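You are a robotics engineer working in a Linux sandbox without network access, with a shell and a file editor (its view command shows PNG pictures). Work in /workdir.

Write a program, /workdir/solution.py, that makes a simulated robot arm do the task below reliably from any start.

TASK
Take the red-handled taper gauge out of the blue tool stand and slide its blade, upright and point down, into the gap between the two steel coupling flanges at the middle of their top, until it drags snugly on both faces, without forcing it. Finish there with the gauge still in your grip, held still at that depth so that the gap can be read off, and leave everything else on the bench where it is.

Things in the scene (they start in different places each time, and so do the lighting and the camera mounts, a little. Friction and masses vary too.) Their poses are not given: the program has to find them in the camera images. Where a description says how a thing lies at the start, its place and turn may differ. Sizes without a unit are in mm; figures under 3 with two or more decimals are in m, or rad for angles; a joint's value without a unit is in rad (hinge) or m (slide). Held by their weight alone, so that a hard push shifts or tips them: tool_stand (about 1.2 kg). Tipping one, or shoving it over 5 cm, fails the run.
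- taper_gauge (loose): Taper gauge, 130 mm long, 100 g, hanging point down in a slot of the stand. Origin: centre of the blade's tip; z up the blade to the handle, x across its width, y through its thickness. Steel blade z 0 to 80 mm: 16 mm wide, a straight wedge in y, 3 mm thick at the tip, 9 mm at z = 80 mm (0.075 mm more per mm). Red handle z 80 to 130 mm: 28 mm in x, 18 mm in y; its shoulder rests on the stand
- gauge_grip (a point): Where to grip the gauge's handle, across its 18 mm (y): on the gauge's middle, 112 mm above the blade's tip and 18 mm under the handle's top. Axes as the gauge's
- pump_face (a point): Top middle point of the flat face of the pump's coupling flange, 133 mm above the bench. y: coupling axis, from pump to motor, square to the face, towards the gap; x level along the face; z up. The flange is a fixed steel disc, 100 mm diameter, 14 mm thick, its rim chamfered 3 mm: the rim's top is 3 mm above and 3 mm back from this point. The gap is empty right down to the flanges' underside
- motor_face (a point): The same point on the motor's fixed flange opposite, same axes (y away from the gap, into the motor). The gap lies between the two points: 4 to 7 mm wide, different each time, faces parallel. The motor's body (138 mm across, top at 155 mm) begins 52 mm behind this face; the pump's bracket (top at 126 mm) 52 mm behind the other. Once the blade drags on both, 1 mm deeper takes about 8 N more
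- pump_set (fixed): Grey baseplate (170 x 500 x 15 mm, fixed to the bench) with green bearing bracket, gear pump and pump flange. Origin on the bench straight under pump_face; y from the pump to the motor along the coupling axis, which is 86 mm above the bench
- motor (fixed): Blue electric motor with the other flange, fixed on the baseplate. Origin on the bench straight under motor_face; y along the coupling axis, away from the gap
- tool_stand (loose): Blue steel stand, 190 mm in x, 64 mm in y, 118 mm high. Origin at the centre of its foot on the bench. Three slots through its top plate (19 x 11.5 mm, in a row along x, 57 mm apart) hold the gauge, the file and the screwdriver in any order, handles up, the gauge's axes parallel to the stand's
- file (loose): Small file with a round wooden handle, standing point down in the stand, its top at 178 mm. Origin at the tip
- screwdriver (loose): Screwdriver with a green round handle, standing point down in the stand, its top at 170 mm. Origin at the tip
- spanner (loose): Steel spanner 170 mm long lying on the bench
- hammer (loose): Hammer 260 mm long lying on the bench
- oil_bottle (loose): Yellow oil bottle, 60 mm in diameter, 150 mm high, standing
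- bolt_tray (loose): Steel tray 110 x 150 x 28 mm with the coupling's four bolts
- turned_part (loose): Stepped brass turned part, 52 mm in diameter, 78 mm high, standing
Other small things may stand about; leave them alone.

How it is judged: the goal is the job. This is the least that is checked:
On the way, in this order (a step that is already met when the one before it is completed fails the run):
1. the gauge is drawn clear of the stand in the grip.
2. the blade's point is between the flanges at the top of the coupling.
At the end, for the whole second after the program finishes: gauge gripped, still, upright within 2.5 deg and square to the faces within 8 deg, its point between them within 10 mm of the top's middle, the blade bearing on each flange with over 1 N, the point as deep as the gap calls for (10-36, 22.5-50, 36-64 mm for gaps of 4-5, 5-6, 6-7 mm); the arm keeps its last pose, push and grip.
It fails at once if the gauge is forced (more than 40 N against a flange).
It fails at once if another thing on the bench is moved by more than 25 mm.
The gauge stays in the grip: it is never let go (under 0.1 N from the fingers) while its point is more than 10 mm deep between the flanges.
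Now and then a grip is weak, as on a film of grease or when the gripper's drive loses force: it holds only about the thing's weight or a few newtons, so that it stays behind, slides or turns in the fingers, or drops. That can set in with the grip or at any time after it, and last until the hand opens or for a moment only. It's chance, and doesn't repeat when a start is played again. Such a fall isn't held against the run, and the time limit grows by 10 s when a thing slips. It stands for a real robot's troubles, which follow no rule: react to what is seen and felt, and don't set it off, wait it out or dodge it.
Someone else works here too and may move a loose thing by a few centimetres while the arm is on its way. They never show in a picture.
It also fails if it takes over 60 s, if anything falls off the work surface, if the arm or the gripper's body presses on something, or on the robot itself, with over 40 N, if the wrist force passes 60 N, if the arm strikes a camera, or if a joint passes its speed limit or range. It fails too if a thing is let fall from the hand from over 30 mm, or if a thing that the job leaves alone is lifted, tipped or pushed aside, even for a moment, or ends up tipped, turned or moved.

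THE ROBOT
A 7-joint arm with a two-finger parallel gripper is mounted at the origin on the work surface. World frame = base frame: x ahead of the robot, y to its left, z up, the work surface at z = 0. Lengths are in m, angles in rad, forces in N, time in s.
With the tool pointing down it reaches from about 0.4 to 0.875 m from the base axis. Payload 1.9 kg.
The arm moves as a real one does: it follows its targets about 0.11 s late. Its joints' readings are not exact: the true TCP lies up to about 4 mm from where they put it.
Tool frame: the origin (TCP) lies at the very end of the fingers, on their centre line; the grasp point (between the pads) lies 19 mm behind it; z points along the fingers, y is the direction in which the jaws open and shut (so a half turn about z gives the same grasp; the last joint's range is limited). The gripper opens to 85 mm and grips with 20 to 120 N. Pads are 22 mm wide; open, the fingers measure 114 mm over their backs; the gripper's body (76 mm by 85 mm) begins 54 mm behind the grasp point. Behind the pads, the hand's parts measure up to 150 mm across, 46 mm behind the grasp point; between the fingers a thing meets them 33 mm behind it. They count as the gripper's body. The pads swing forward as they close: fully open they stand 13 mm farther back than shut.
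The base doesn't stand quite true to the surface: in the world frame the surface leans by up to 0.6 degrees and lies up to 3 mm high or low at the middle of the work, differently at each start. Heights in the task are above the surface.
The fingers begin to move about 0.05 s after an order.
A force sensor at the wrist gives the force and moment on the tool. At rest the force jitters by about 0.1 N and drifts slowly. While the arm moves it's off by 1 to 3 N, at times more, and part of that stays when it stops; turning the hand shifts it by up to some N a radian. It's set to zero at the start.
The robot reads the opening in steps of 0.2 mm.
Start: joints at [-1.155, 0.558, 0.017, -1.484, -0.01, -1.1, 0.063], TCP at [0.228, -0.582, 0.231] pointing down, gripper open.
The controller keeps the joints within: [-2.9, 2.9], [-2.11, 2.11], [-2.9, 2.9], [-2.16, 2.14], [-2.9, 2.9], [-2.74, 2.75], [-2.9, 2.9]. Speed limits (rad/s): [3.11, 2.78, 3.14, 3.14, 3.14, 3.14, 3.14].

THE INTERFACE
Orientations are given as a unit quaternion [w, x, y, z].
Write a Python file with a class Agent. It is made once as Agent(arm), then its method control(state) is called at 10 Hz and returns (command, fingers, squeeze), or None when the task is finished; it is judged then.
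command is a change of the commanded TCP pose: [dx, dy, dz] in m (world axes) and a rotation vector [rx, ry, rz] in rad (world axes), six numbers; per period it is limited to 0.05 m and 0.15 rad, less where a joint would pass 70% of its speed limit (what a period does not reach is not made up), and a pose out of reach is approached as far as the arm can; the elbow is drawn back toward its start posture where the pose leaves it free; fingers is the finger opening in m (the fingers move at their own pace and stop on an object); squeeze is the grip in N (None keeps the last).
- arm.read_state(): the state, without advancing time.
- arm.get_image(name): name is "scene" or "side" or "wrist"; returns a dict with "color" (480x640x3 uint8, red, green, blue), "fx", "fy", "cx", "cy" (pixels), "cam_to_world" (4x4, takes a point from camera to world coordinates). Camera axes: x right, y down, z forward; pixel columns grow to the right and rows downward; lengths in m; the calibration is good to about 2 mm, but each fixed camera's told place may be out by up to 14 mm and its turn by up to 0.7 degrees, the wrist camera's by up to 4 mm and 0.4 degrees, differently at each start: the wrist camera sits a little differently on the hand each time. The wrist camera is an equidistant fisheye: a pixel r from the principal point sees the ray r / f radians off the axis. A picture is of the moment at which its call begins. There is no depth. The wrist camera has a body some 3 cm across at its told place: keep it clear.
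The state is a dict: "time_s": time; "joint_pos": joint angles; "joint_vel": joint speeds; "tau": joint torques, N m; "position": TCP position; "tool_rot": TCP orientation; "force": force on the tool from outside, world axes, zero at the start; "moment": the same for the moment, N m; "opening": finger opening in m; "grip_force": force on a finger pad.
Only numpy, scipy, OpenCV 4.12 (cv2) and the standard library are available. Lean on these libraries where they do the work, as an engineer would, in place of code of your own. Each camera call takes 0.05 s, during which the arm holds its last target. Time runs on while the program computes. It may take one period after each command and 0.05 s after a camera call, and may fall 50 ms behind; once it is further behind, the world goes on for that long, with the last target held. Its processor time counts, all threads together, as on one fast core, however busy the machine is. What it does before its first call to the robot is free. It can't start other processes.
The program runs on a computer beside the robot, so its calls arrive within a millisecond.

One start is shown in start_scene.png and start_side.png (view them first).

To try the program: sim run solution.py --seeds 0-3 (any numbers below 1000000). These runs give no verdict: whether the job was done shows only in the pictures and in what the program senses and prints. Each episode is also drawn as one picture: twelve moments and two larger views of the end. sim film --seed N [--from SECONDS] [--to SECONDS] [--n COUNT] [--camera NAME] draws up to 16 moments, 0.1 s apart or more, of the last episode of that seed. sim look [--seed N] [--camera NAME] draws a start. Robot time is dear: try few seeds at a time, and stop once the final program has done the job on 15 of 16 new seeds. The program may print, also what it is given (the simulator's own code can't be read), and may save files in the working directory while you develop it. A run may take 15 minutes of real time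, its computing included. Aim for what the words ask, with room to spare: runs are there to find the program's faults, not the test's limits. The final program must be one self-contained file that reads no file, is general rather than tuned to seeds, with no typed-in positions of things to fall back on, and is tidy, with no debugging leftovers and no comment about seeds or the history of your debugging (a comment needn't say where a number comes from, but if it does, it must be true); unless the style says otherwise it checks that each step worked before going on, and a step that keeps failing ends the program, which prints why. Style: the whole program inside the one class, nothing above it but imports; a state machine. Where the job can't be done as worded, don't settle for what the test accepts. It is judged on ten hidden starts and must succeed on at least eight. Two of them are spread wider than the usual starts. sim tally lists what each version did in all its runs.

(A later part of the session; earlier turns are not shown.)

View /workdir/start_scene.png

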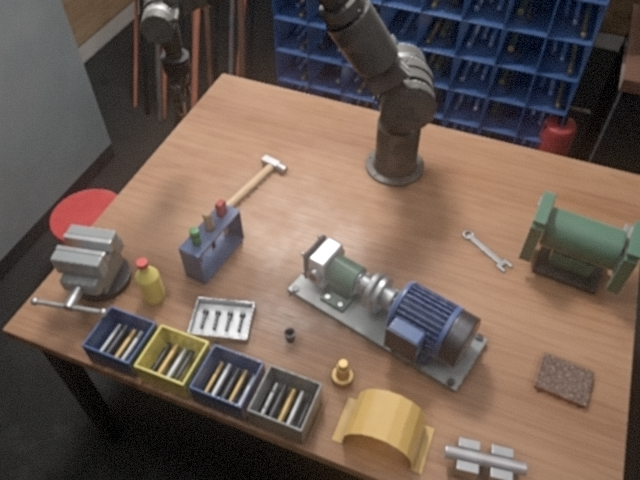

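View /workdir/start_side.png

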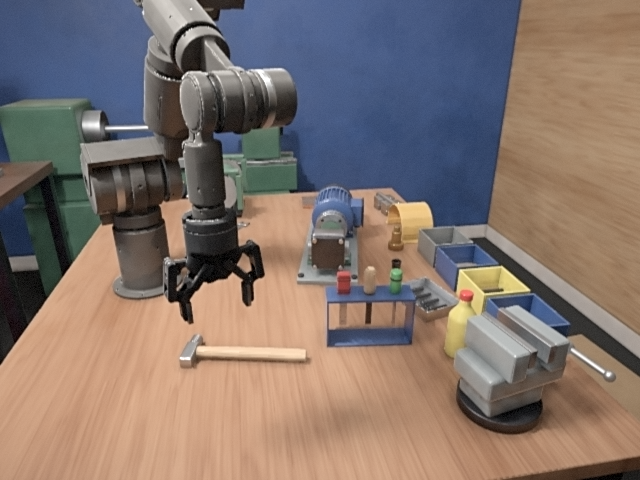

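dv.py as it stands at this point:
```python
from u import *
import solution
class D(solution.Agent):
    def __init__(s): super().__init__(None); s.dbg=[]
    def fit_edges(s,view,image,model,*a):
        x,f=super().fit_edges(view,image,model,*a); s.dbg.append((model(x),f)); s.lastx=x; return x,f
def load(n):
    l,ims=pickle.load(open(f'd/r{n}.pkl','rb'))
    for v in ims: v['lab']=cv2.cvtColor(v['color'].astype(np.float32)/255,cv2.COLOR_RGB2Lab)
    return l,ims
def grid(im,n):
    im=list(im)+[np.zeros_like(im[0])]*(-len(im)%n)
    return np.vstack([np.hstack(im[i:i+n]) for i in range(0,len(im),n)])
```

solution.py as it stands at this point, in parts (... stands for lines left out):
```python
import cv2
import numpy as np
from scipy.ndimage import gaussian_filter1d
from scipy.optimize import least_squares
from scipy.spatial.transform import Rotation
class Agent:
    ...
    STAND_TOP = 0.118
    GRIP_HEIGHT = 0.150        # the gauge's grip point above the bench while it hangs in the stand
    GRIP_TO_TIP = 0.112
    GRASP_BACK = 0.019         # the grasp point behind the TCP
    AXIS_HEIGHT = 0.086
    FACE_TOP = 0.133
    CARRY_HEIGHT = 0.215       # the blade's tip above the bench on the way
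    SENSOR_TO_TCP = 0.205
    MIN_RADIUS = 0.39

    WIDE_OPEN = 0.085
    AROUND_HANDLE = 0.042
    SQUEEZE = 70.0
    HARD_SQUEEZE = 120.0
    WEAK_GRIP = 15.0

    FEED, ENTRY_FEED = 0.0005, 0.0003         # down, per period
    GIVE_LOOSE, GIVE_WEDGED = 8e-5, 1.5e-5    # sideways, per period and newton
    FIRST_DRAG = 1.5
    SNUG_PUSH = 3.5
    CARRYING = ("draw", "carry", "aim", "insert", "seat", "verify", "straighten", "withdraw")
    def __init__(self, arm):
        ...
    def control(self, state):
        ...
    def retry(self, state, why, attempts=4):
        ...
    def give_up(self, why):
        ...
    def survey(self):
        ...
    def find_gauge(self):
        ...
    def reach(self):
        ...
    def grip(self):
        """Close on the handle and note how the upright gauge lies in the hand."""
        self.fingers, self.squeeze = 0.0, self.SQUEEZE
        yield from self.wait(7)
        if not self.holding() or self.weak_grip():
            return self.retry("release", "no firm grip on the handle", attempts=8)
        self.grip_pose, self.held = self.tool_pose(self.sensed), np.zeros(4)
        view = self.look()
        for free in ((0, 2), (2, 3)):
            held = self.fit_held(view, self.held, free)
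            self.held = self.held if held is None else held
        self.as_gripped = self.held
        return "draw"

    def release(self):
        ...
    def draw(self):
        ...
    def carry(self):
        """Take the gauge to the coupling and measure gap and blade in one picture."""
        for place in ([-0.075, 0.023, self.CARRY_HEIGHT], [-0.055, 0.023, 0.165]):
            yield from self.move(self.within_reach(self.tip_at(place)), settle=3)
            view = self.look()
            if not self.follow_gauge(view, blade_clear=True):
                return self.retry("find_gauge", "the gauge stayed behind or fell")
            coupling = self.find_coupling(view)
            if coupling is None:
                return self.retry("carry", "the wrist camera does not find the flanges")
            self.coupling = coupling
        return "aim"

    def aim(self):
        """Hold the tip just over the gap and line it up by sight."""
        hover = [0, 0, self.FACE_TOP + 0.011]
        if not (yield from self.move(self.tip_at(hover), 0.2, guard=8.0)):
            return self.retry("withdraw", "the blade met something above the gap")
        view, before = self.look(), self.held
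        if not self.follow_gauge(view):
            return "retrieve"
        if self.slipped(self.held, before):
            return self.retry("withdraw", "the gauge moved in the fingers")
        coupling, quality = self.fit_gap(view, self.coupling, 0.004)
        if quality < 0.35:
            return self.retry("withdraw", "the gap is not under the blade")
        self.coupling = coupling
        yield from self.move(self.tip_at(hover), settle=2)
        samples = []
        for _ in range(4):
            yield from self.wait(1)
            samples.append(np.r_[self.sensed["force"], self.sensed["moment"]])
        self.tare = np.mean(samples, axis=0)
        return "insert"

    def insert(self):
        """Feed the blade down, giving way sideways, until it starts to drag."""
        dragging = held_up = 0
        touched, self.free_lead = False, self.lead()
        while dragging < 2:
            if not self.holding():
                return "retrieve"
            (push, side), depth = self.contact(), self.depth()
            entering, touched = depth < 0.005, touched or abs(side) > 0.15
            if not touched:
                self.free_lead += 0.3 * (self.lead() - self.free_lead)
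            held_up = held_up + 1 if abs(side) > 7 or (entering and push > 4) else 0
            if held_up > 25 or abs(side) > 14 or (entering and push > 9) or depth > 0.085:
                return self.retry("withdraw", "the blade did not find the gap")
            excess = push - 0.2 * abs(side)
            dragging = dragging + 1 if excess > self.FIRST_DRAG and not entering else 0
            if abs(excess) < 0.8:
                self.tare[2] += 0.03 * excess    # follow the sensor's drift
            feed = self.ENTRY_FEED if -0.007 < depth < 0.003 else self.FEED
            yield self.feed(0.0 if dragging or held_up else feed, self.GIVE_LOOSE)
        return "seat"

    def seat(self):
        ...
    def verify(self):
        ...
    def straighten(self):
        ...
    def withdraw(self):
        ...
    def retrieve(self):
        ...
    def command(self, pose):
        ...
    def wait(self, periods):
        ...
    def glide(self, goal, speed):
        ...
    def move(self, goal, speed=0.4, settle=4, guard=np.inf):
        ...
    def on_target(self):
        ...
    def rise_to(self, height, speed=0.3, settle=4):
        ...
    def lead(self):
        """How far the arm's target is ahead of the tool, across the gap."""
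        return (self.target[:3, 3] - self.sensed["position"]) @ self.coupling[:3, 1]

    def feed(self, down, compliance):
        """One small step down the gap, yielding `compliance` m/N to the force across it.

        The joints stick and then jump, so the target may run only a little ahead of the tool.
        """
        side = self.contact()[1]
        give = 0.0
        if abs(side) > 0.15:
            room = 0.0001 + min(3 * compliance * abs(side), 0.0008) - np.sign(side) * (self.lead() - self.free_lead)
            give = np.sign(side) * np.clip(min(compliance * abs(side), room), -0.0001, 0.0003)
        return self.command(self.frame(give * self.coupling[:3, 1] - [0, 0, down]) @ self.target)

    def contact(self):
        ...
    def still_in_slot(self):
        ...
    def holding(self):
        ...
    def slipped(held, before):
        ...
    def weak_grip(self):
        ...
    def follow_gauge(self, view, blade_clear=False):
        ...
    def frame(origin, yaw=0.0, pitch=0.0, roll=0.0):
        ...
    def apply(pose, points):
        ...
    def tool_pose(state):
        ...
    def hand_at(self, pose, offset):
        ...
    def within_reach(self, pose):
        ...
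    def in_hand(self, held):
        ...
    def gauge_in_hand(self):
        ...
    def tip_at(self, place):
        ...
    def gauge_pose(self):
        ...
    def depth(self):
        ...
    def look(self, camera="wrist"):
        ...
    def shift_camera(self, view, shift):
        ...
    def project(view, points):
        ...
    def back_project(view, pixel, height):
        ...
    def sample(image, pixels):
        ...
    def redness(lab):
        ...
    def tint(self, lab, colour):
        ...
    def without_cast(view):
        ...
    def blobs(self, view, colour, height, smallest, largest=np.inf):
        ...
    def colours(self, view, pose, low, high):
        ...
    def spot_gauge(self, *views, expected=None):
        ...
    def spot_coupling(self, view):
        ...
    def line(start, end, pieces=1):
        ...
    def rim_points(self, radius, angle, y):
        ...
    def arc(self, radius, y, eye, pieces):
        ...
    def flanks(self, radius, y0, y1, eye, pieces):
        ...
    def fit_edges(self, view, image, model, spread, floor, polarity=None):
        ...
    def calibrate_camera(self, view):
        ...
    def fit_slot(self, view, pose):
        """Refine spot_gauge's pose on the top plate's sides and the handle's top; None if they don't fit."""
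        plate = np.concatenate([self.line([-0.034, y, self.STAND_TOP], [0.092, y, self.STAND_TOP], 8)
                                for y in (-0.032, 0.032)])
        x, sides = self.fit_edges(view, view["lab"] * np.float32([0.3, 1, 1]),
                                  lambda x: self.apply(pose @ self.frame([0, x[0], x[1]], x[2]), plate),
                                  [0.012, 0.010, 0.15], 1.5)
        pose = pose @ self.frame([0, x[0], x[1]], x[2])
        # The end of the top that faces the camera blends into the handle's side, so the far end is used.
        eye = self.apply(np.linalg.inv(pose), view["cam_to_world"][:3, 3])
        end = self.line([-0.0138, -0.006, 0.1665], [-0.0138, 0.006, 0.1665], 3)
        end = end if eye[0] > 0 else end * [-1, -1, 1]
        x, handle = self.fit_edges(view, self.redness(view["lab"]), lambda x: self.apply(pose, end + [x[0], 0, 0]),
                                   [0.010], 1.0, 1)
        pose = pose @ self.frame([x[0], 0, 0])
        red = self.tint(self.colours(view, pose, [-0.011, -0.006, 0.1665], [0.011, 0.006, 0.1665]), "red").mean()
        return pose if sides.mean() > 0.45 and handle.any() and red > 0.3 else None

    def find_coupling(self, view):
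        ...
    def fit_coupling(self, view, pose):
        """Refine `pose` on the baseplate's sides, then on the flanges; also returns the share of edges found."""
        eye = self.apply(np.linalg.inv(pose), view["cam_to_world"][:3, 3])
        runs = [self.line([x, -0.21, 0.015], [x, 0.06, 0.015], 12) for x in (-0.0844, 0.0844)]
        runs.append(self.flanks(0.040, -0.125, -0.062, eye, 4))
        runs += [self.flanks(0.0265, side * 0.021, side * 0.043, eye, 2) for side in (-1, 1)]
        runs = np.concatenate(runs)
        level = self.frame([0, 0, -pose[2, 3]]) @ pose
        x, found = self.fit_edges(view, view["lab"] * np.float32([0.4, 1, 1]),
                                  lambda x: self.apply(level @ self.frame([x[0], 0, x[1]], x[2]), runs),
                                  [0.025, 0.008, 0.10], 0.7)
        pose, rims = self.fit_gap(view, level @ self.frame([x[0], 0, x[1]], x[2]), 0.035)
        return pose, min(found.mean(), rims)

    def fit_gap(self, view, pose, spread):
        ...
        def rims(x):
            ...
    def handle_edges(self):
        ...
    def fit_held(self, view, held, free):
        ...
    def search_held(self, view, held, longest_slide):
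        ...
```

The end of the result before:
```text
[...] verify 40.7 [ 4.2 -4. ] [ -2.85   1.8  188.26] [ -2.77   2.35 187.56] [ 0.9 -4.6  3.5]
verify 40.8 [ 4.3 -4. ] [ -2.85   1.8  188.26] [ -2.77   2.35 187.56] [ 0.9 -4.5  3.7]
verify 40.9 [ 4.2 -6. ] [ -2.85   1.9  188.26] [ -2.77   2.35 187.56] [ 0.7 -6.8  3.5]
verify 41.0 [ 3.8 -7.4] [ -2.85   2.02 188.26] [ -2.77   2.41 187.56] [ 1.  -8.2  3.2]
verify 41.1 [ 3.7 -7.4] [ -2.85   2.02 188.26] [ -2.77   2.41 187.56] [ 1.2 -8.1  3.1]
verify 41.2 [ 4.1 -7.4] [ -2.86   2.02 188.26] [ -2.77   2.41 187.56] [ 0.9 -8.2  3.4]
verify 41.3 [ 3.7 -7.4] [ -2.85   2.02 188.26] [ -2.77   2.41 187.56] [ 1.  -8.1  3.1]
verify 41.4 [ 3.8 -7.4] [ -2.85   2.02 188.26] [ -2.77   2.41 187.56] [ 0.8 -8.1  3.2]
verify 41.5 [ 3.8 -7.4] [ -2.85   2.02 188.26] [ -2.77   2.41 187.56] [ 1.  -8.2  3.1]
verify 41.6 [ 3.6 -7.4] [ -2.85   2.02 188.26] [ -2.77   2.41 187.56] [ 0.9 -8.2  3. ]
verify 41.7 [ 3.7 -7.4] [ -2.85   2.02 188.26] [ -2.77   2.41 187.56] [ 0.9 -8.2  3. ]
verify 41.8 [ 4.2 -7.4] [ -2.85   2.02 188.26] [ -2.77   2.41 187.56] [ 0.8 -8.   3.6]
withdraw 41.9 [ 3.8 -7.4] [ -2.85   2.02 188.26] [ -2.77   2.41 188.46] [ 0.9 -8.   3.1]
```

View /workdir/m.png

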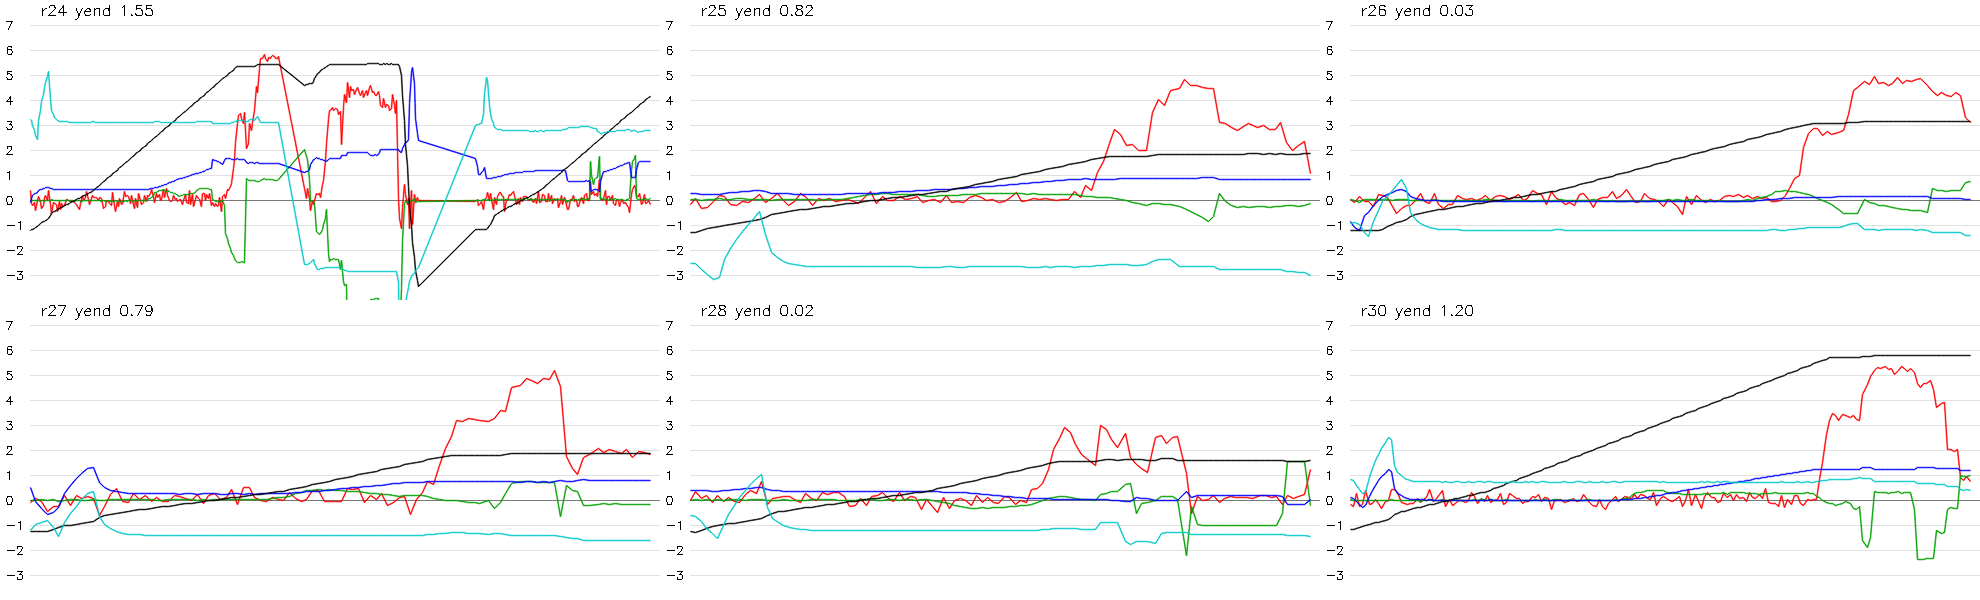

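```bash
cd /workdir; python3 - <<'E'
s=open('solution.py').read()
def rep(a,b):
    global s
    assert a in s, a
    s=s.replace(a,b)
rep("        touched, self.free_lead = False, self.lead()\n","")
rep('''            entering, touched = depth < 0.005, touched or abs(side) > 0.15
            if not touched:
''','''            entering = depth < 0.005
            if depth < -0.003 and abs(side) < 0.15:
''')
rep('''        self.tare = np.mean(samples, axis=0)
''','''        self.tare, self.free_lead = np.mean(samples, axis=0), self.lead()
''')
rep("np.clip(min(compliance * abs(side), room), -0.0001, 0.0003)","min(np.clip(room, 0.15 * full, full), 0.0003)")
rep("            room = 0.0001 + min(3 * compliance * abs(side), 0.0008)","            full = compliance * abs(side)\n            room = 0.0001 + min(3 * full, 0.0008)")
rep("so the target may run only a little ahead of the tool.","so once the target is a little ahead of the tool it only creeps.")
rep("WEAK_GRIP = 15.0","WEAK_GRIP = SQUEEZE / 2")
rep('''        view, before = self.look(), self.held
''','''        view = self.look()
''')
rep('''        if self.slipped(self.held, before):
            return self.retry("withdraw", "the gauge moved in the fingers")
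''','')
rep('''        red = self.tint(self.colours(view, pose, [-0.011, -0.006, 0.1665], [0.011, 0.006, 0.1665]), "red").mean()
        return pose if sides.mean() > 0.45 and handle.any() and red > 0.3 else None
''','''        red, beyond = (self.tint(self.colours(view, pose, [x0 * far, -0.006, 0.1665], [x1 * far, 0.006, 0.1665]), "red").mean()
                       for x0, x1 in ((-0.011, 0.011), (0.017, 0.026)))
        return pose if sides.mean() > 0.45 and handle.any() and red - beyond > 0.5 else None
''')
rep('''        eye = self.apply(np.linalg.inv(pose), view["cam_to_world"][:3, 3])
        end = self.line([-0.0138, -0.006, 0.1665], [-0.0138, 0.006, 0.1665], 3)
        end = end if eye[0] > 0 else end * [-1, -1, 1]
''','''        far = -1 if self.apply(np.linalg.inv(pose), view["cam_to_world"][:3, 3])[0] > 0 else 1
        end = self.line([0.0138, 0.006, 0.1665], [0.0138, -0.006, 0.1665], 3) * [far, far, 1]
''')
open('solution.py','w').write(s)
E
cat > t14.py <<'E'
from dv import *
import glob
A=D(); fa=0;n_=0
for f in sorted(glob.glob('d/r*.pkl')):
    n=int(f[3:-4]); l,ims=load(n)
    for j,v in enumerate([v for v in ims if v['state'] in('grip','reach')][:2]):
        q=A.fit_slot(v,v['slot'])
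        if q is None: print('REJ',n,j); continue
        for dx,dy in [(d,0) for d in(-57,-40,-30,-22,-16,-11,11,16,22,30,40,57)]+[(0,d) for d in(-40,-25,-15,15,25,40)]:
            p=q@A.frame([dx/1e3,dy/1e3,0]); r=A.fit_slot(v,p); n_+=1
            if r is not None and np.linalg.norm((r-p)[:2,3])<.006: print('FA',n,j,dx,dy,ps(np.linalg.inv(q)@r)); fa+=1
print(fa,n_)
E
python3 t14.py; python3 t13.py | grep -E "find|reach"
```

```text
FA 18 1 11 0 [10.33  0.01  0.08  0.12]
FA 19 1 11 0 [10.33  0.01  0.08  0.12]
2 900
find 10 1.45 False [  -0.09    0.06   -0.44 -179.96]
reach 11 0.55 None
reach 26 1.45 None
reach 26 1.45 None
reach 27 1.45 [ 2.36 -0.03  0.11 -0.  ]
reach 27 1.45 [ 2.35  0.02  0.13 -0.01]
reach 27 1.0 None
reach 27 0.55 None
reach 27 1.45 None
reach 28 0.55 None
reach 6 0.55 [ 3.8  -1.65 -4.35 -0.09]
reach 7 1.45 None
reach 9 1.45 None
{'find': [1, 156], 'reach': [12, 200], 'held': [7, 242]}
```

```bash
cd /workdir; cat > t15.py <<'E'
from dv import *
import glob
class B(D):
    def tint(s,l,c): r=super().tint(l,c); s.tl.append(r.mean()); return r
A=B(); rng=np.random.default_rng(1); R_=[]
for f in sorted(glob.glob('d/r*.pkl')):
    n=int(f[3:-4]); l,ims=load(n)
    for j,v in enumerate([v for v in ims if v['state'] in('grip','reach')][:2]):
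        for k in range(8):
            g=rng.choice([.55,1,1.45]); c=np.clip(v['color']*g*rng.uniform(.95,1.05,3)+rng.normal(0,3,v['color'].shape),0,255).astype(np.uint8)
            w=prep(dict(v,color=c)) if k else v; A.tl=[];A.dbg=[]; r=A.fit_slot(w,v['slot']); row=[A.dbg[0][1].mean(),A.dbg[1][1].mean(),*A.tl,A.lastx[0]*1e3]
            if not k: R_.append(row)
            if r is None: print(n,j,k,g,np.round(row,2))
print(np.percentile(R_,[0,10,50,100],axis=0))
E
python3 t15.py
```

```text
11 1 2 0.55 [ 0.62  0.67  0.45  0.   -1.15]
13 1 4 1.0 [ 0.44  1.    1.    0.   -0.62]
18 1 3 0.55 [ 0.44  1.    1.    0.   -0.69]
26 0 2 1.45 [ 0.44  1.    0.9   0.04 -4.19]
27 1 1 0.55 [0.75 1.   0.49 0.02 0.17]
27 1 4 0.55 [0.75 0.67 0.26 0.   0.14]
27 1 5 1.45 [0.81 1.   0.45 0.02 0.28]
27 1 6 1.45 [0.81 0.67 0.2  0.   0.51]
7 1 4 1.45 [0.62 1.   0.46 0.   0.04]
9 1 1 0.55 [0.81 1.   0.33 0.   0.38]
9 1 2 1.45 [0.88 1.   0.29 0.03 0.57]
9 1 3 0.55 [0.75 1.   0.33 0.   0.06]
9 1 6 0.55 [0.75 1.   0.43 0.   0.46]
9 1 7 1.45 [0.81 1.   0.3  0.07 0.57]
[[ 0.625  0.667  0.765  0.    -2.466]
 [ 0.625  0.667  0.985  0.    -1.823]
 [ 0.812  1.     1.     0.    -0.378]
 [ 1.     1.     1.     0.236  1.23 ]]
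```

```bash
cd /workdir; sed -i 's/sides.mean() > 0.45 and handle.any() and red - beyond > 0.5/sides.mean() > 0.35 and handle.any() and red > 0.15 + 1.5 * beyond/' solution.py; python3 t15.py | head -5; python3 t14.py; cat solution.py
```

```text
[[ 0.625  0.667  0.765  0.    -2.466]
 [ 0.625  0.667  0.985  0.    -1.823]
 [ 0.812  1.     1.     0.    -0.378]
 [ 1.     1.     1.     0.236  1.23 ]]
FA 10 0 22 0 [23.68 -0.    0.12 -0.  ]
FA 13 0 22 0 [24.6  -0.03 -0.12  0.02]
FA 14 1 16 0 [20.81 -0.45 -1.27  0.09]
FA 14 1 22 0 [18.41  0.24  0.99  0.24]
FA 18 0 22 0 [23.77 -0.02  0.03 -0.02]
FA 18 1 11 0 [10.33  0.01  0.08  0.12]
FA 19 0 22 0 [23.77 -0.02  0.03 -0.02]
FA 19 1 11 0 [10.33  0.01  0.08  0.12]
FA 21 0 22 0 [23.37  0.    0.17  0.1 ]
FA 21 1 16 0 [18.85 -0.01  0.02  0.03]
FA 22 0 22 0 [23.68 -0.    0.14  0.07]
FA 22 0 30 0 [24.01 -0.08 -0.31 -0.05]
FA 30 0 22 0 [23.67  0.19  0.84 -0.16]
FA 30 0 30 0 [24.09  0.    0.22 -0.15]
FA 6 0 22 0 [23.92 -0.1  -0.46 -0.04]
15 900
import cv2
import numpy as np
from scipy.ndimage import gaussian_filter1d
from scipy.optimize import least_squares
from scipy.spatial.transform import Rotation


class Agent:
    """Draws the taper gauge from its stand and seats it between the coupling flanges.

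    A state machine: each state is a generator that yields one command per control period
    and returns the name of the next state. Poses are 4x4 matrices; units are m, rad and N.
    The gauge's pose in the hand, `held`, is (x, y, z, pitch) of its grip point in the tool's
    axes, counted from the grasp point, with z towards the blade's tip.
    """

    STAND_TOP = 0.118
    GRIP_HEIGHT = 0.150        # the gauge's grip point above the bench while it hangs in the stand
    GRIP_TO_TIP = 0.112
    GRASP_BACK = 0.019         # the grasp point behind the TCP
    AXIS_HEIGHT = 0.086
    FACE_TOP = 0.133
    CARRY_HEIGHT = 0.215       # the blade's tip above the bench on the way
    SENSOR_TO_TCP = 0.205
    MIN_RADIUS = 0.39

    WIDE_OPEN = 0.085
    AROUND_HANDLE = 0.042
    SQUEEZE = 70.0
    HARD_SQUEEZE = 120.0
    WEAK_GRIP = SQUEEZE / 2

    FEED, ENTRY_FEED = 0.0005, 0.0003         # down, per period
    GIVE_LOOSE, GIVE_WEDGED = 8e-5, 1.5e-5    # sideways, per period and newton
    FIRST_DRAG = 1.5
    SNUG_PUSH = 3.5
    CARRYING = ("draw", "carry", "aim", "insert", "seat", "verify", "straighten", "withdraw")

    def __init__(self, arm):
        self.arm = arm
        self.state = "survey"
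        self.running = None
        self.failures = {}
        self.surveys = 0
        self.sensed = None
        self.target = None
        self.fingers, self.squeeze = self.WIDE_OPEN, self.SQUEEZE
        self.camera_shift = np.zeros(3)
        self.calibrated = False
        self.slot = self.coupling = self.tare = self.free_lead = None
        self.held = self.as_gripped = self.grip_pose = None

    def control(self, state):
        self.sensed = state
        if self.target is None:
            self.target = self.tool_pose(state)
        if self.state in self.CARRYING and self.weak_grip():
            self.squeeze = self.HARD_SQUEEZE
        while self.state != "finished":
            self.running = self.running or getattr(self, self.state)()
            try:
                return next(self.running), self.fingers, self.squeeze
            except StopIteration as end:
                self.state, self.running = end.value, None
        return None

    def retry(self, state, why, attempts=4):
        """Go to `state` after a failed step, or stop if that failure keeps coming back."""
        self.failures[why] = self.failures.get(why, 0) + 1
        if self.failures[why] >= attempts:
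            return self.give_up(f"{why}, {attempts} times")
        print(f"{self.sensed['time_s']:.1f} s: {why}; going to {state}")
        return state

    def give_up(self, why):
        print(f"Stopped in {self.state}: {why}")
        return "finished"

    # States

    def survey(self):
        """Find the gauge and the coupling roughly, with the fixed cameras."""
        yield from self.rise_to(0.28, settle=0)
        scene, side = self.look("scene"), self.look("side")
        self.calibrate_camera(self.look())
        self.surveys += 1
        slot = self.spot_gauge(scene, side) if self.surveys % 2 else self.spot_gauge(side, scene)
        coupling = self.spot_coupling(scene)
        self.coupling = self.coupling if coupling is None else coupling
        if slot is None or self.coupling is None:
            return self.retry("survey", "the fixed cameras do not show the gauge in its stand and the coupling")
        self.slot = slot
        return "find_gauge"

    def find_gauge(self):
        """Measure the gauge's place with the wrist camera above the stand."""
        yield from self.rise_to(0.23, settle=0)
        self.fingers = self.WIDE_OPEN
        row_middle = self.slot @ self.frame([0.03, 0, 0])
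        yield from self.move(self.within_reach(self.hand_at(row_middle, [-0.025, 0.023, 0.26])), settle=3)
        view = self.calibrate_camera(self.look())
        slot = self.spot_gauge(view, expected=self.slot)
        slot = None if slot is None else self.fit_slot(view, slot)
        if slot is None:
            return self.retry("survey", "the wrist camera does not find the gauge in the stand")
        self.slot = slot
        return "reach"

    def reach(self):
        """Come down round the handle, checking twice that it is still there."""
        self.fingers = self.AROUND_HANDLE
        for height, speed in ((0.19, 0.3), (self.GRIP_HEIGHT - self.GRASP_BACK, 0.12)):
            if not (yield from self.move(self.hand_at(self.slot, [0, 0, height]), speed, guard=12.0)):
                return self.retry("find_gauge", "the hand met something on its way down")
            if not self.still_in_slot():
                return self.retry("find_gauge", "the gauge is no longer where it was")
        return "grip"

    def grip(self):
        """Close on the handle and note how the upright gauge lies in the hand."""
        self.fingers, self.squeeze = 0.0, self.SQUEEZE
        yield from self.wait(7)
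        if not self.holding() or self.weak_grip():
            return self.retry("release", "no firm grip on the handle", attempts=8)
        self.grip_pose, self.held = self.tool_pose(self.sensed), np.zeros(4)
        view = self.look()
        for free in ((0, 2), (2, 3)):
            held = self.fit_held(view, self.held, free)
            self.held = self.held if held is None else held
        self.as_gripped = self.held
        return "draw"

    def release(self):
        """Let go of the gauge hanging in the stand and get ready to grip it again."""
        self.fingers = self.AROUND_HANDLE
        yield from self.wait(3)
        grip_pose = self.hand_at(self.slot, [0, 0, self.GRIP_HEIGHT - self.GRASP_BACK])
        arrived = yield from self.move(grip_pose, 0.08, settle=2, guard=12.0)
        return "grip" if arrived and self.still_in_slot() else "find_gauge"

    def draw(self):
        """Lift the gauge straight out of its slot; while its blade is in there, a bad grip is taken anew."""
        for lift, speed in ((0.015, 0.06), (0.060, 0.12), (0.177, 0.2)):
            yield from self.move(self.frame([0, 0, lift]) @ self.grip_pose, speed, settle=1)
            if not self.follow_gauge(self.look()):
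                return self.retry("find_gauge", "the gauge stayed behind or fell")
            if lift < 0.08 and (self.slipped(self.held, self.as_gripped) or self.weak_grip()):
                slide = self.held[2] - self.as_gripped[2]
                yield from self.move(self.frame([0, 0, slide + 0.002]) @ self.grip_pose, 0.06, settle=2, guard=6.0)
                return self.retry("release", "the grip is weak", attempts=8)
        return "carry"

    def carry(self):
        """Take the gauge to the coupling and measure gap and blade in one picture."""
        for place in ([-0.075, 0.023, self.CARRY_HEIGHT], [-0.055, 0.023, 0.165]):
            yield from self.move(self.within_reach(self.tip_at(place)), settle=3)
            view = self.look()
            if not self.follow_gauge(view, blade_clear=True):
                return self.retry("find_gauge", "the gauge stayed behind or fell")
            coupling = self.find_coupling(view)
            if coupling is None:
                return self.retry("carry", "the wrist camera does not find the flanges")
            self.coupling = coupling
        return "aim"

    def aim(self):
        """Hold the tip just over the gap and line it up by sight."""
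        hover = [0, 0, self.FACE_TOP + 0.011]
        if not (yield from self.move(self.tip_at(hover), 0.2, guard=8.0)):
            return self.retry("withdraw", "the blade met something above the gap")
        view = self.look()
        if not self.follow_gauge(view):
            return "retrieve"
        coupling, quality = self.fit_gap(view, self.coupling, 0.004)
        if quality < 0.35:
            return self.retry("withdraw", "the gap is not under the blade")
        self.coupling = coupling
        yield from self.move(self.tip_at(hover), settle=2)
        samples = []
        for _ in range(4):
            yield from self.wait(1)
            samples.append(np.r_[self.sensed["force"], self.sensed["moment"]])
        self.tare, self.free_lead = np.mean(samples, axis=0), self.lead()
        return "insert"

    def insert(self):
        """Feed the blade down, giving way sideways, until it starts to drag."""
        dragging = held_up = 0
        while dragging < 2:
            if not self.holding():
                return "retrieve"
            (push, side), depth = self.contact(), self.depth()
            entering = depth < 0.005
            if depth < -0.003 and abs(side) < 0.15:
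                self.free_lead += 0.3 * (self.lead() - self.free_lead)
            held_up = held_up + 1 if abs(side) > 7 or (entering and push > 4) else 0
            if held_up > 25 or abs(side) > 14 or (entering and push > 9) or depth > 0.085:
                return self.retry("withdraw", "the blade did not find the gap")
            excess = push - 0.2 * abs(side)
            dragging = dragging + 1 if excess > self.FIRST_DRAG and not entering else 0
            if abs(excess) < 0.8:
                self.tare[2] += 0.03 * excess    # follow the sensor's drift
            feed = self.ENTRY_FEED if -0.007 < depth < 0.003 else self.FEED
            yield self.feed(0.0 if dragging or held_up else feed, self.GIVE_LOOSE)
        return "seat"

    def seat(self):
        """Ease the blade on until it bears snugly and evenly on both faces."""
        highest = self.held[2]
        for _ in range(14):
            pushes = []
            for _ in range(4):
                yield self.feed(0.0, self.GIVE_WEDGED)
                pushes.append(self.contact()[0])
            if not self.follow_gauge(self.look()):
                return "retrieve"
            push, highest = sorted(pushes)[-2], max(highest, self.held[2])
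            riding_up = self.held[2] < highest - 0.002    # a weak grip is giving all that it can
            if push > self.SNUG_PUSH or (riding_up and push > 1.2):
                return "verify"
            yield self.feed(np.clip(0.0003 * (self.SNUG_PUSH + 0.7 - push), 0, 0.001), self.GIVE_WEDGED)
        return self.retry("withdraw", "the blade does not get snug")

    def verify(self):
        """Let the arm come to rest, then check grip, uprightness, place, depth and even bearing."""
        for period in range(40):
            yield self.feed(0.0, self.GIVE_WEDGED)
            if period >= 12 and abs(self.contact()[1]) < 2.0:
                break
        if abs(self.contact()[1]) > 5.0:
            return self.retry("withdraw", "the blade bears on one face only")
        if not self.follow_gauge(self.look()):
            return "retrieve"
        gauge = np.linalg.inv(self.coupling) @ self.gauge_pose()
        if abs(gauge[0, 2]) > np.radians(1.5):
            return self.retry("straighten", "the gauge leans")
        if abs(self.apply(gauge, [0, 0, self.GRIP_TO_TIP])[0]) > 0.007 or not 0.008 < self.depth() < 0.066:
            return self.retry("withdraw", "the blade is wedged in the wrong place")
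        push, side = self.contact()
        print(f"Seated {1e3 * self.depth():.1f} mm deep, push {push:.1f} N, side force {side:.1f} N")
        return "finished"

    def straighten(self):
        """Back the blade off the faces, then swing it upright about its tip."""
        yield from self.rise_to(self.target[2, 3] + 0.007, speed=0.02, settle=2)
        if not self.follow_gauge(self.look()):
            return "retrieve"
        gauge = np.linalg.inv(self.coupling) @ self.gauge_pose()
        pivot = self.coupling @ self.frame(self.apply(gauge, [0, 0, self.GRIP_TO_TIP]))
        swing = pivot @ self.frame([0, 0, 0], pitch=np.arcsin(gauge[0, 2])) @ np.linalg.inv(pivot)
        yield from self.move(swing @ self.target, 0.015, settle=2, guard=8.0)
        return "insert"

    def withdraw(self):
        """Pull the blade straight up, clear of the coupling."""
        yield from self.rise_to(self.sensed["position"][2] + max(self.depth(), 0) + 0.035, speed=0.08, settle=1)
        return "carry" if self.holding() else "retrieve"

    def retrieve(self):
        """Take hold again of a gauge that slid out of the fingers and stands in the gap."""
        self.fingers, self.squeeze = self.AROUND_HANDLE, self.SQUEEZE
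        yield from self.wait(5)
        for _ in range(2):
            view = self.look()
            held = self.search_held(view, self.as_gripped, 0.11)
            if held is None:
                return self.give_up("the gauge fell from the hand and is not standing in the gap")
            gauge = view["tool"] @ self.in_hand(held)
            if not (yield from self.move(gauge @ np.linalg.inv(self.in_hand(self.as_gripped)), 0.08, guard=8.0)):
                return self.give_up("the hand met something on its way to the fallen gauge")
        self.fingers, self.held = 0.0, self.as_gripped
        yield from self.wait(6)
        self.follow_gauge(self.look())
        return self.retry("withdraw", "the gauge slid out of the fingers")

    # Motion and touch

    def command(self, pose):
        """The command that takes the arm's target to `pose`."""
        turn = Rotation.from_matrix(pose[:3, :3] @ self.target[:3, :3].T).as_rotvec()
        step = np.r_[pose[:3, 3] - self.target[:3, 3], turn]
        self.target = pose
        return step

    def wait(self, periods):
        for _ in range(periods):
            yield np.zeros(6)

    def glide(self, goal, speed):
        """Poses, one a period, easing from the target to `goal` in an arc round the base."""
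        start = self.target
        turn = Rotation.from_matrix(goal[:3, :3] @ start[:3, :3].T).as_rotvec()
        a, b = (np.array([np.hypot(*p[:2, 3]), np.arctan2(p[1, 3], p[0, 3]), p[2, 3]]) for p in (start, goal))
        length = np.linalg.norm((b - a) * [1, max(a[0], b[0]), 1])
        duration = max(1.5 * length / speed, 1.3 * np.linalg.norm(turn), np.sqrt(5 * length), 0.2)
        poses = []
        for u in np.linspace(0, 1, int(np.ceil(10 * duration)) + 1)[1:]:
            share = u * u * (3 - 2 * u)
< truncated lines 319-545 >
...self.sample(view["lab"], self.project(view, self.apply(pose, points)))[0]

    def spot_gauge(self, *views, expected=None):
        """The bench pose under a red handle on a blue plate, x towards the green handle beside it."""
        best, best_score = None, 0.0
        for view in views:
            height = self.STAND_TOP + (0.045 if view["fisheye"] else 0.03)
            greens = self.blobs(view, "green", height, 4e-5, 6e-3)
            for red in self.blobs(view, "red", height, 4e-5, 6e-3):
                rows = [(green - red, np.abs(np.linalg.norm(green - red) - np.array([0.057, 0.114])).min())
                        for green in greens]
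                if expected is not None and np.linalg.norm(red[:2] - expected[:2, 3]) < 0.08:
                    rows = [row for row in rows if abs(row[0] @ expected[:3, 0]) > 0.6 * np.linalg.norm(row[0])]
                    rows.append((expected[:3, 0], 0.024))
                for along, miss in rows:
                    if miss > 0.025:
                        continue
                    pose = self.frame([*red[:2], 0], np.arctan2(along[1], along[0]))
                    plate = self.colours(view, pose, [-0.03, -0.028, self.STAND_TOP], [0.09, 0.028, self.STAND_TOP])
                    under = self.colours(view, pose, [-0.02, -0.02, 0.07], [0.02, 0.02, 0.11])
                    handle = self.colours(view, pose, [-0.005, -0.005, height], [0.005, 0.005, height])
                    score = ((plate[:, 2] < 5).mean() - self.tint(under, "yellow").mean() - 15 * miss
                             + np.clip(self.redness(handle).mean() / 25, 0, 1) - 0.7)
                    if score > best_score:
                        best, best_score = pose, score
            if best_score > 0.5:
                break
        return best

    def spot_coupling(self, view):
        """The bench pose under bare steel between a green bracket and a blue motor, y towards the motor."""
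        view = self.without_cast(view)
        best, best_score = None, 0.2
        blues = self.blobs(view, "blue", 0.10, 4e-3)
        for green in self.blobs(view, "green", 0.08, 1e-3):
            for blue in blues:
                axis = (blue - green)[:2]
                if not 0.17 < np.linalg.norm(axis) < 0.31:
                    continue
                pose = self.frame([*(green[:2] + 0.43 * axis), 0], np.arctan2(-axis[0], axis[1]))
                pump, bracket, hubs, motor = (
                    self.colours(view, pose, [-half, y0, z], [half, y1, z]) for half, y0, y1, z in
                    ((0.03, -0.19, -0.15, 0.12), (0.02, -0.12, -0.07, 0.11),
                     (0.02, -0.03, 0.03, 0.11), (0.045, 0.09, 0.20, 0.13)))
                steel = np.prod([(np.hypot(p[:, 1], p[:, 2]) < 10).mean() + 0.2 for p in (pump, hubs)])
                score = steel * self.tint(bracket, "green").mean() * self.tint(motor, "blue").mean()
                if score > best_score:
                    best, best_score = pose, score
        return best

    # Measuring things by their edges

    @staticmethod
    def line(start, end, pieces=1):
        """A straight edge as short runs of points."""
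        return np.linspace(start, end, 8 * pieces).reshape(pieces, 8, 3)

    def rim_points(self, radius, angle, y):
        return np.stack(np.broadcast_arrays(radius * np.sin(angle), y, self.AXIS_HEIGHT + radius * np.cos(angle)), -1)

    def arc(self, radius, y, eye, pieces):
        """The side of a circle round the coupling axis that faces `eye`."""
        middle = np.arctan2(eye[0], eye[2] - self.AXIS_HEIGHT)
        return self.rim_points(radius, np.linspace(middle - 1, middle + 1, 8 * pieces).reshape(pieces, 8), y)

    def flanks(self, radius, y0, y1, eye, pieces):
        """The outline of a cylinder round the coupling axis, seen from `eye`."""
        middle = np.arctan2(eye[0], eye[2] - self.AXIS_HEIGHT)
        span = np.arccos(radius / np.hypot(eye[0], eye[2] - self.AXIS_HEIGHT))
        return np.concatenate([self.line(self.rim_points(radius, a, y0), self.rim_points(radius, a, y1), pieces)
                               for a in (middle - span, middle + span)])

    def fit_edges(self, view, image, model, spread, floor, polarity=None):
        """Fit model(x), runs of edge points in the world, to the edges in `image`.

        x starts at zero and is searched over +-spread by voting, then polished by robust least
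        squares. Edges weaker than `floor` a pixel are ignored; `polarity`, if given, is how the
        image changes from a run's left to its right. Returns x and which runs were found.
        """
        spread = np.array(spread, float)
        x = np.zeros(len(spread))
        for share in (1.0, 0.25):
            pixels = self.project(view, model(x * spread))
            along = np.gradient(pixels, axis=1)
            normal = along[..., ::-1] * [-1, 1] / (np.linalg.norm(along, axis=-1, keepdims=True) + 1e-9)
            slopes = np.stack([((self.project(view, model((x + 0.01 * unit) * spread)) - pixels) * normal)
                               .sum(-1).mean(-1) / 0.01 for unit in np.eye(len(x))], axis=1)
            reach = int(min(share * np.abs(slopes).sum(1).max(), 60)) + 4
            offsets = np.arange(-reach, reach + 0.1, 0.5)
            profile = self.sample(image, pixels[:, :, None] + offsets[:, None] * normal[:, :, None]).mean(1)
            change = np.atleast_3d(2 * gaussian_filter1d(profile, 1.6, axis=1, order=1))
            if polarity is None:
                strength = np.linalg.norm(change, axis=-1)
            else:
                strength = np.maximum((change * np.atleast_2d(polarity)[:, None]).sum(-1), 0)
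            strength *= ((pixels > 2) & (pixels < np.array(image.shape[1::-1]) - 3)).all(axis=(1, 2))[:, None]
            vote = strength / (strength + 2 * floor)

            rows = np.arange(len(vote))
            counts = np.clip(share * np.abs(slopes).max(0), 1, (30000 ** (1 / len(x)) - 1) / 2).astype(int)
            grid = np.stack(np.meshgrid(*[np.linspace(-share, share, 2 * n + 1) for n in counts]), -1)
            grid = grid.reshape(-1, len(x))
            index = np.clip(np.rint(2 * (grid @ slopes.T + reach)).astype(int), 0, len(offsets) - 1)
            step = grid[(vote[rows, index].sum(1) - 0.1 * ((x + grid) ** 2).sum(1)).argmax()]

            near = np.abs(offsets - (slopes @ step)[:, None]) <= 2.0
            peak = np.clip((strength * near).argmax(1), 1, len(offsets) - 2)
            before, top, after = (strength[rows, peak + k] for k in (-1, 0, 1))
            found = (top >= np.maximum(before, after)) & (top > floor)
            seen = offsets[peak] + found * 0.25 * (after - before) / np.maximum(2 * top - before - after, 1e-6)
            weight = found * np.sqrt(vote[rows, peak])
            step = least_squares(lambda d: np.r_[weight * (slopes @ d - seen), 0.3 * (x + d)], step,
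                                 loss="soft_l1", f_scale=0.4, max_nfev=15).x
            x = x + step
        return x * spread, found & (np.abs(slopes @ step - seen) < 1.2)

    def calibrate_camera(self, view):
        """Correct the wrist camera's place on the hand from the outline of the wide-open pads, once."""
        if self.calibrated or self.sensed["opening"] < self.WIDE_OPEN - 0.002:
            return view
        runs = []
        for side in (-1, 1):
            y, z = side * self.sensed["opening"] / 2, -0.014
            runs += [edge[:, ::side] for edge in (self.line([0.0085, y + side * 0.006, z], [0.0085, y + side * 0.001, z]),
                                                  self.line([0.006, y, z], [-0.008, y, z], 3),
                                                  self.line([-0.011, y, z - 0.003], [-0.011, y, z - 0.021], 3))]
        pads = np.concatenate(runs)
        lab = view["lab"]
        unlike_pad = np.log(lab[..., 0] + 10) + np.hypot(lab[..., 1], lab[..., 2]) / 25    # pads are dark or grey
        shift, found = self.fit_edges(view, unlike_pad,
                                      lambda x: self.apply(view["tool"], pads - x), [0.006] * 3, 0.05, 1)
        if found.mean() < 0.85:
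            return view
        self.camera_shift, self.calibrated = shift, True
        return self.shift_camera(view, shift)

    def fit_slot(self, view, pose):
        """Refine spot_gauge's pose on the top plate's sides and the handle's top; None if they don't fit."""
        plate = np.concatenate([self.line([-0.034, y, self.STAND_TOP], [0.092, y, self.STAND_TOP], 8)
                                for y in (-0.032, 0.032)])
        x, sides = self.fit_edges(view, view["lab"] * np.float32([0.3, 1, 1]),
                                  lambda x: self.apply(pose @ self.frame([0, x[0], x[1]], x[2]), plate),
                                  [0.012, 0.010, 0.15], 1.5)
        pose = pose @ self.frame([0, x[0], x[1]], x[2])
        # The end of the top that faces the camera blends into the handle's side, so the far end is used.
        far = -1 if self.apply(np.linalg.inv(pose), view["cam_to_world"][:3, 3])[0] > 0 else 1
        end = self.line([0.0138, 0.006, 0.1665], [0.0138, -0.006, 0.1665], 3) * [far, far, 1]
        x, handle = self.fit_edges(view, self.redness(view["lab"]), lambda x: self.apply(pose, end + [x[0], 0, 0]),
                                   [0.010], 1.0, 1)
        pose = pose @ self.frame([x[0], 0, 0])
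        red, beyond = (self.tint(self.colours(view, pose, [x0 * far, -0.006, 0.1665], [x1 * far, 0.006, 0.1665]), "red").mean()
                       for x0, x1 in ((-0.011, 0.011), (0.017, 0.026)))
        return pose if sides.mean() > 0.35 and handle.any() and red > 0.15 + 1.5 * beyond else None

    def find_coupling(self, view):
        """The coupling's pose from a wrist picture, fitted from its colours and from where it was; or None."""
        guesses = [self.coupling]
        spotted = self.spot_coupling(view)
        if spotted is not None and spotted[:3, 1] @ self.coupling[:3, 1] > 0.9:
            guesses.append(spotted)
        pose, quality = max((self.fit_coupling(view, guess) for guess in guesses), key=lambda fit: fit[1])
        return pose if quality > 0.5 else None

    def fit_coupling(self, view, pose):
        """Refine `pose` on the baseplate's sides, then on the flanges; also returns the share of edges found."""
        eye = self.apply(np.linalg.inv(pose), view["cam_to_world"][:3, 3])
        runs = [self.line([x, -0.21, 0.015], [x, 0.06, 0.015], 12) for x in (-0.0844, 0.0844)]
        runs.append(self.flanks(0.040, -0.125, -0.062, eye, 4))
        runs += [self.flanks(0.0265, side * 0.021, side * 0.043, eye, 2) for side in (-1, 1)]
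        runs = np.concatenate(runs)
        level = self.frame([0, 0, -pose[2, 3]]) @ pose
        x, found = self.fit_edges(view, view["lab"] * np.float32([0.4, 1, 1]),
                                  lambda x: self.apply(level @ self.frame([x[0], 0, x[1]], x[2]), runs),
                                  [0.025, 0.008, 0.10], 0.7)
        pose, rims = self.fit_gap(view, level @ self.frame([x[0], 0, x[1]], x[2]), 0.035)
        return pose, min(found.mean(), rims)

    def fit_gap(self, view, pose, spread):
        """Slide `pose` along the axis onto the middle of the gap; also returns the share of edges found."""
        eye = self.apply(np.linalg.inv(pose), view["cam_to_world"][:3, 3])

        def rims(x):
            middle, half_gap = x[0], 0.0023 + x[1]
            return self.apply(pose, np.concatenate([
                self.arc(radius, middle + side * (half_gap + back), eye, pieces) for side in (-1, 1)
                for radius, back, pieces in ((0.047, 0, 8), (0.050, 0.003, 8), (0.0495, 0.014, 8), (0.0265, 0.042, 4))]))

        x, found = self.fit_edges(view, view["lab"], rims, [spread, 0.001], 0.8)
        return pose @ self.frame([0, x[0], 0]), found.mean()

    def handle_edges(self):
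        """Where the red stops and starts on the held handle's near face (ribs, shoulder) and top."""
        runs = [self.line([0.014, -0.006, z], [0.014, 0.006, z], 2) for z in (-0.0105, -0.0045, 0.0166, 0.0297)]
        runs += [self.line([0.014, 0.006, z], [0.014, -0.006, z], 2) for z in (-0.0075, -0.0014, 0.0204)]
        return np.concatenate(runs + [self.line([-0.0127, 0.002, -0.0168], [-0.0127, -0.006, -0.0168], 3)])

    def fit_held(self, view, held, free):
        """Refine the `free` parts of `held`, y from the blade; None unless the handle's edges fit."""
        runs = self.handle_edges()
        on_handle, polarity = len(runs), [[1, 0]] * len(runs)
        if 1 in free:
            runs = np.concatenate([runs, self.line([0.008, -0.0037, 0.053], [0.008, -0.0016, 0.110], 4),
                                   self.line([0.008, 0.0016, 0.110], [0.008, 0.0037, 0.053], 4),
                                   self.line([0.008, -0.001, 0.1116], [0.008, 0.001, 0.1116], 2)])
            polarity += [[0, -1]] * (len(runs) - on_handle)
        axes = np.eye(4)[list(free)]
        x, found = self.fit_edges(view, np.dstack([self.redness(view["lab"]), view["lab"][..., 2]]),
                                  lambda x: self.apply(view["tool"] @ self.in_hand(held + x @ axes), runs),
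                                  axes @ [0.004, 0.003, 0.003, 0.05], 0.6, polarity)
        return held + x @ axes if found[:on_handle].mean() > 0.6 else None

    def search_held(self, view, held, longest_slide):
        """The slide and pitch, searched widely, that best explain the red in the picture; None without red."""
        runs = self.handle_edges()
        outward = np.sign(runs[:, -1, 1] - runs[:, 0, 1])
        edges = runs.mean(axis=1)
        inside = np.r_[np.linspace([0.014, 0, 0.026], [0.014, 0, -0.015], 8),
                       np.linspace([0.008, -0.002, -0.017], [-0.010, -0.002, -0.017], 4)]
        outside = np.array([[0.014, 0, 0.034], [0.014, 0, 0.039], [-0.016, -0.002, -0.017], [-0.020, -0.002, -0.017]])
        slides, pitches = np.arange(-0.018, longest_slide, 0.0006), np.radians(np.arange(-35, 35.1, 1))
        turned = np.stack([self.apply(self.in_hand(np.r_[held[:2], 0, p]), np.r_[edges, inside, outside])
                           for p in pitches])
        pixels = self.project(view, self.apply(view["tool"], turned + slides[:, None, None, None] * [0, 0, 1]))
        red = cv2.blur(self.redness(view["lab"]), (9, 1))
        values = self.sample(np.dstack([gaussian_filter1d(red, 1.0, axis=0, order=1), np.clip(red / 12, 0, 1)]), pixels)
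        on_edges, on_inside, on_outside = np.split(values, np.cumsum([len(edges), len(inside)]), axis=2)
        score = (np.tanh(on_edges[..., 0] * outward / 2).mean(-1)
                 + on_inside[..., 1].mean(-1) - 0.5 * on_outside[..., 1].mean(-1))
        i, j = np.unravel_index(score.argmax(), score.shape)
        if on_inside[i, j, :, 1].mean() < 0.4:
            return None
        rough = np.r_[held[:2], slides[i], pitches[j]]
        fine = self.fit_held(view, rough, (2, 3))
        return rough if fine is None else fine
```

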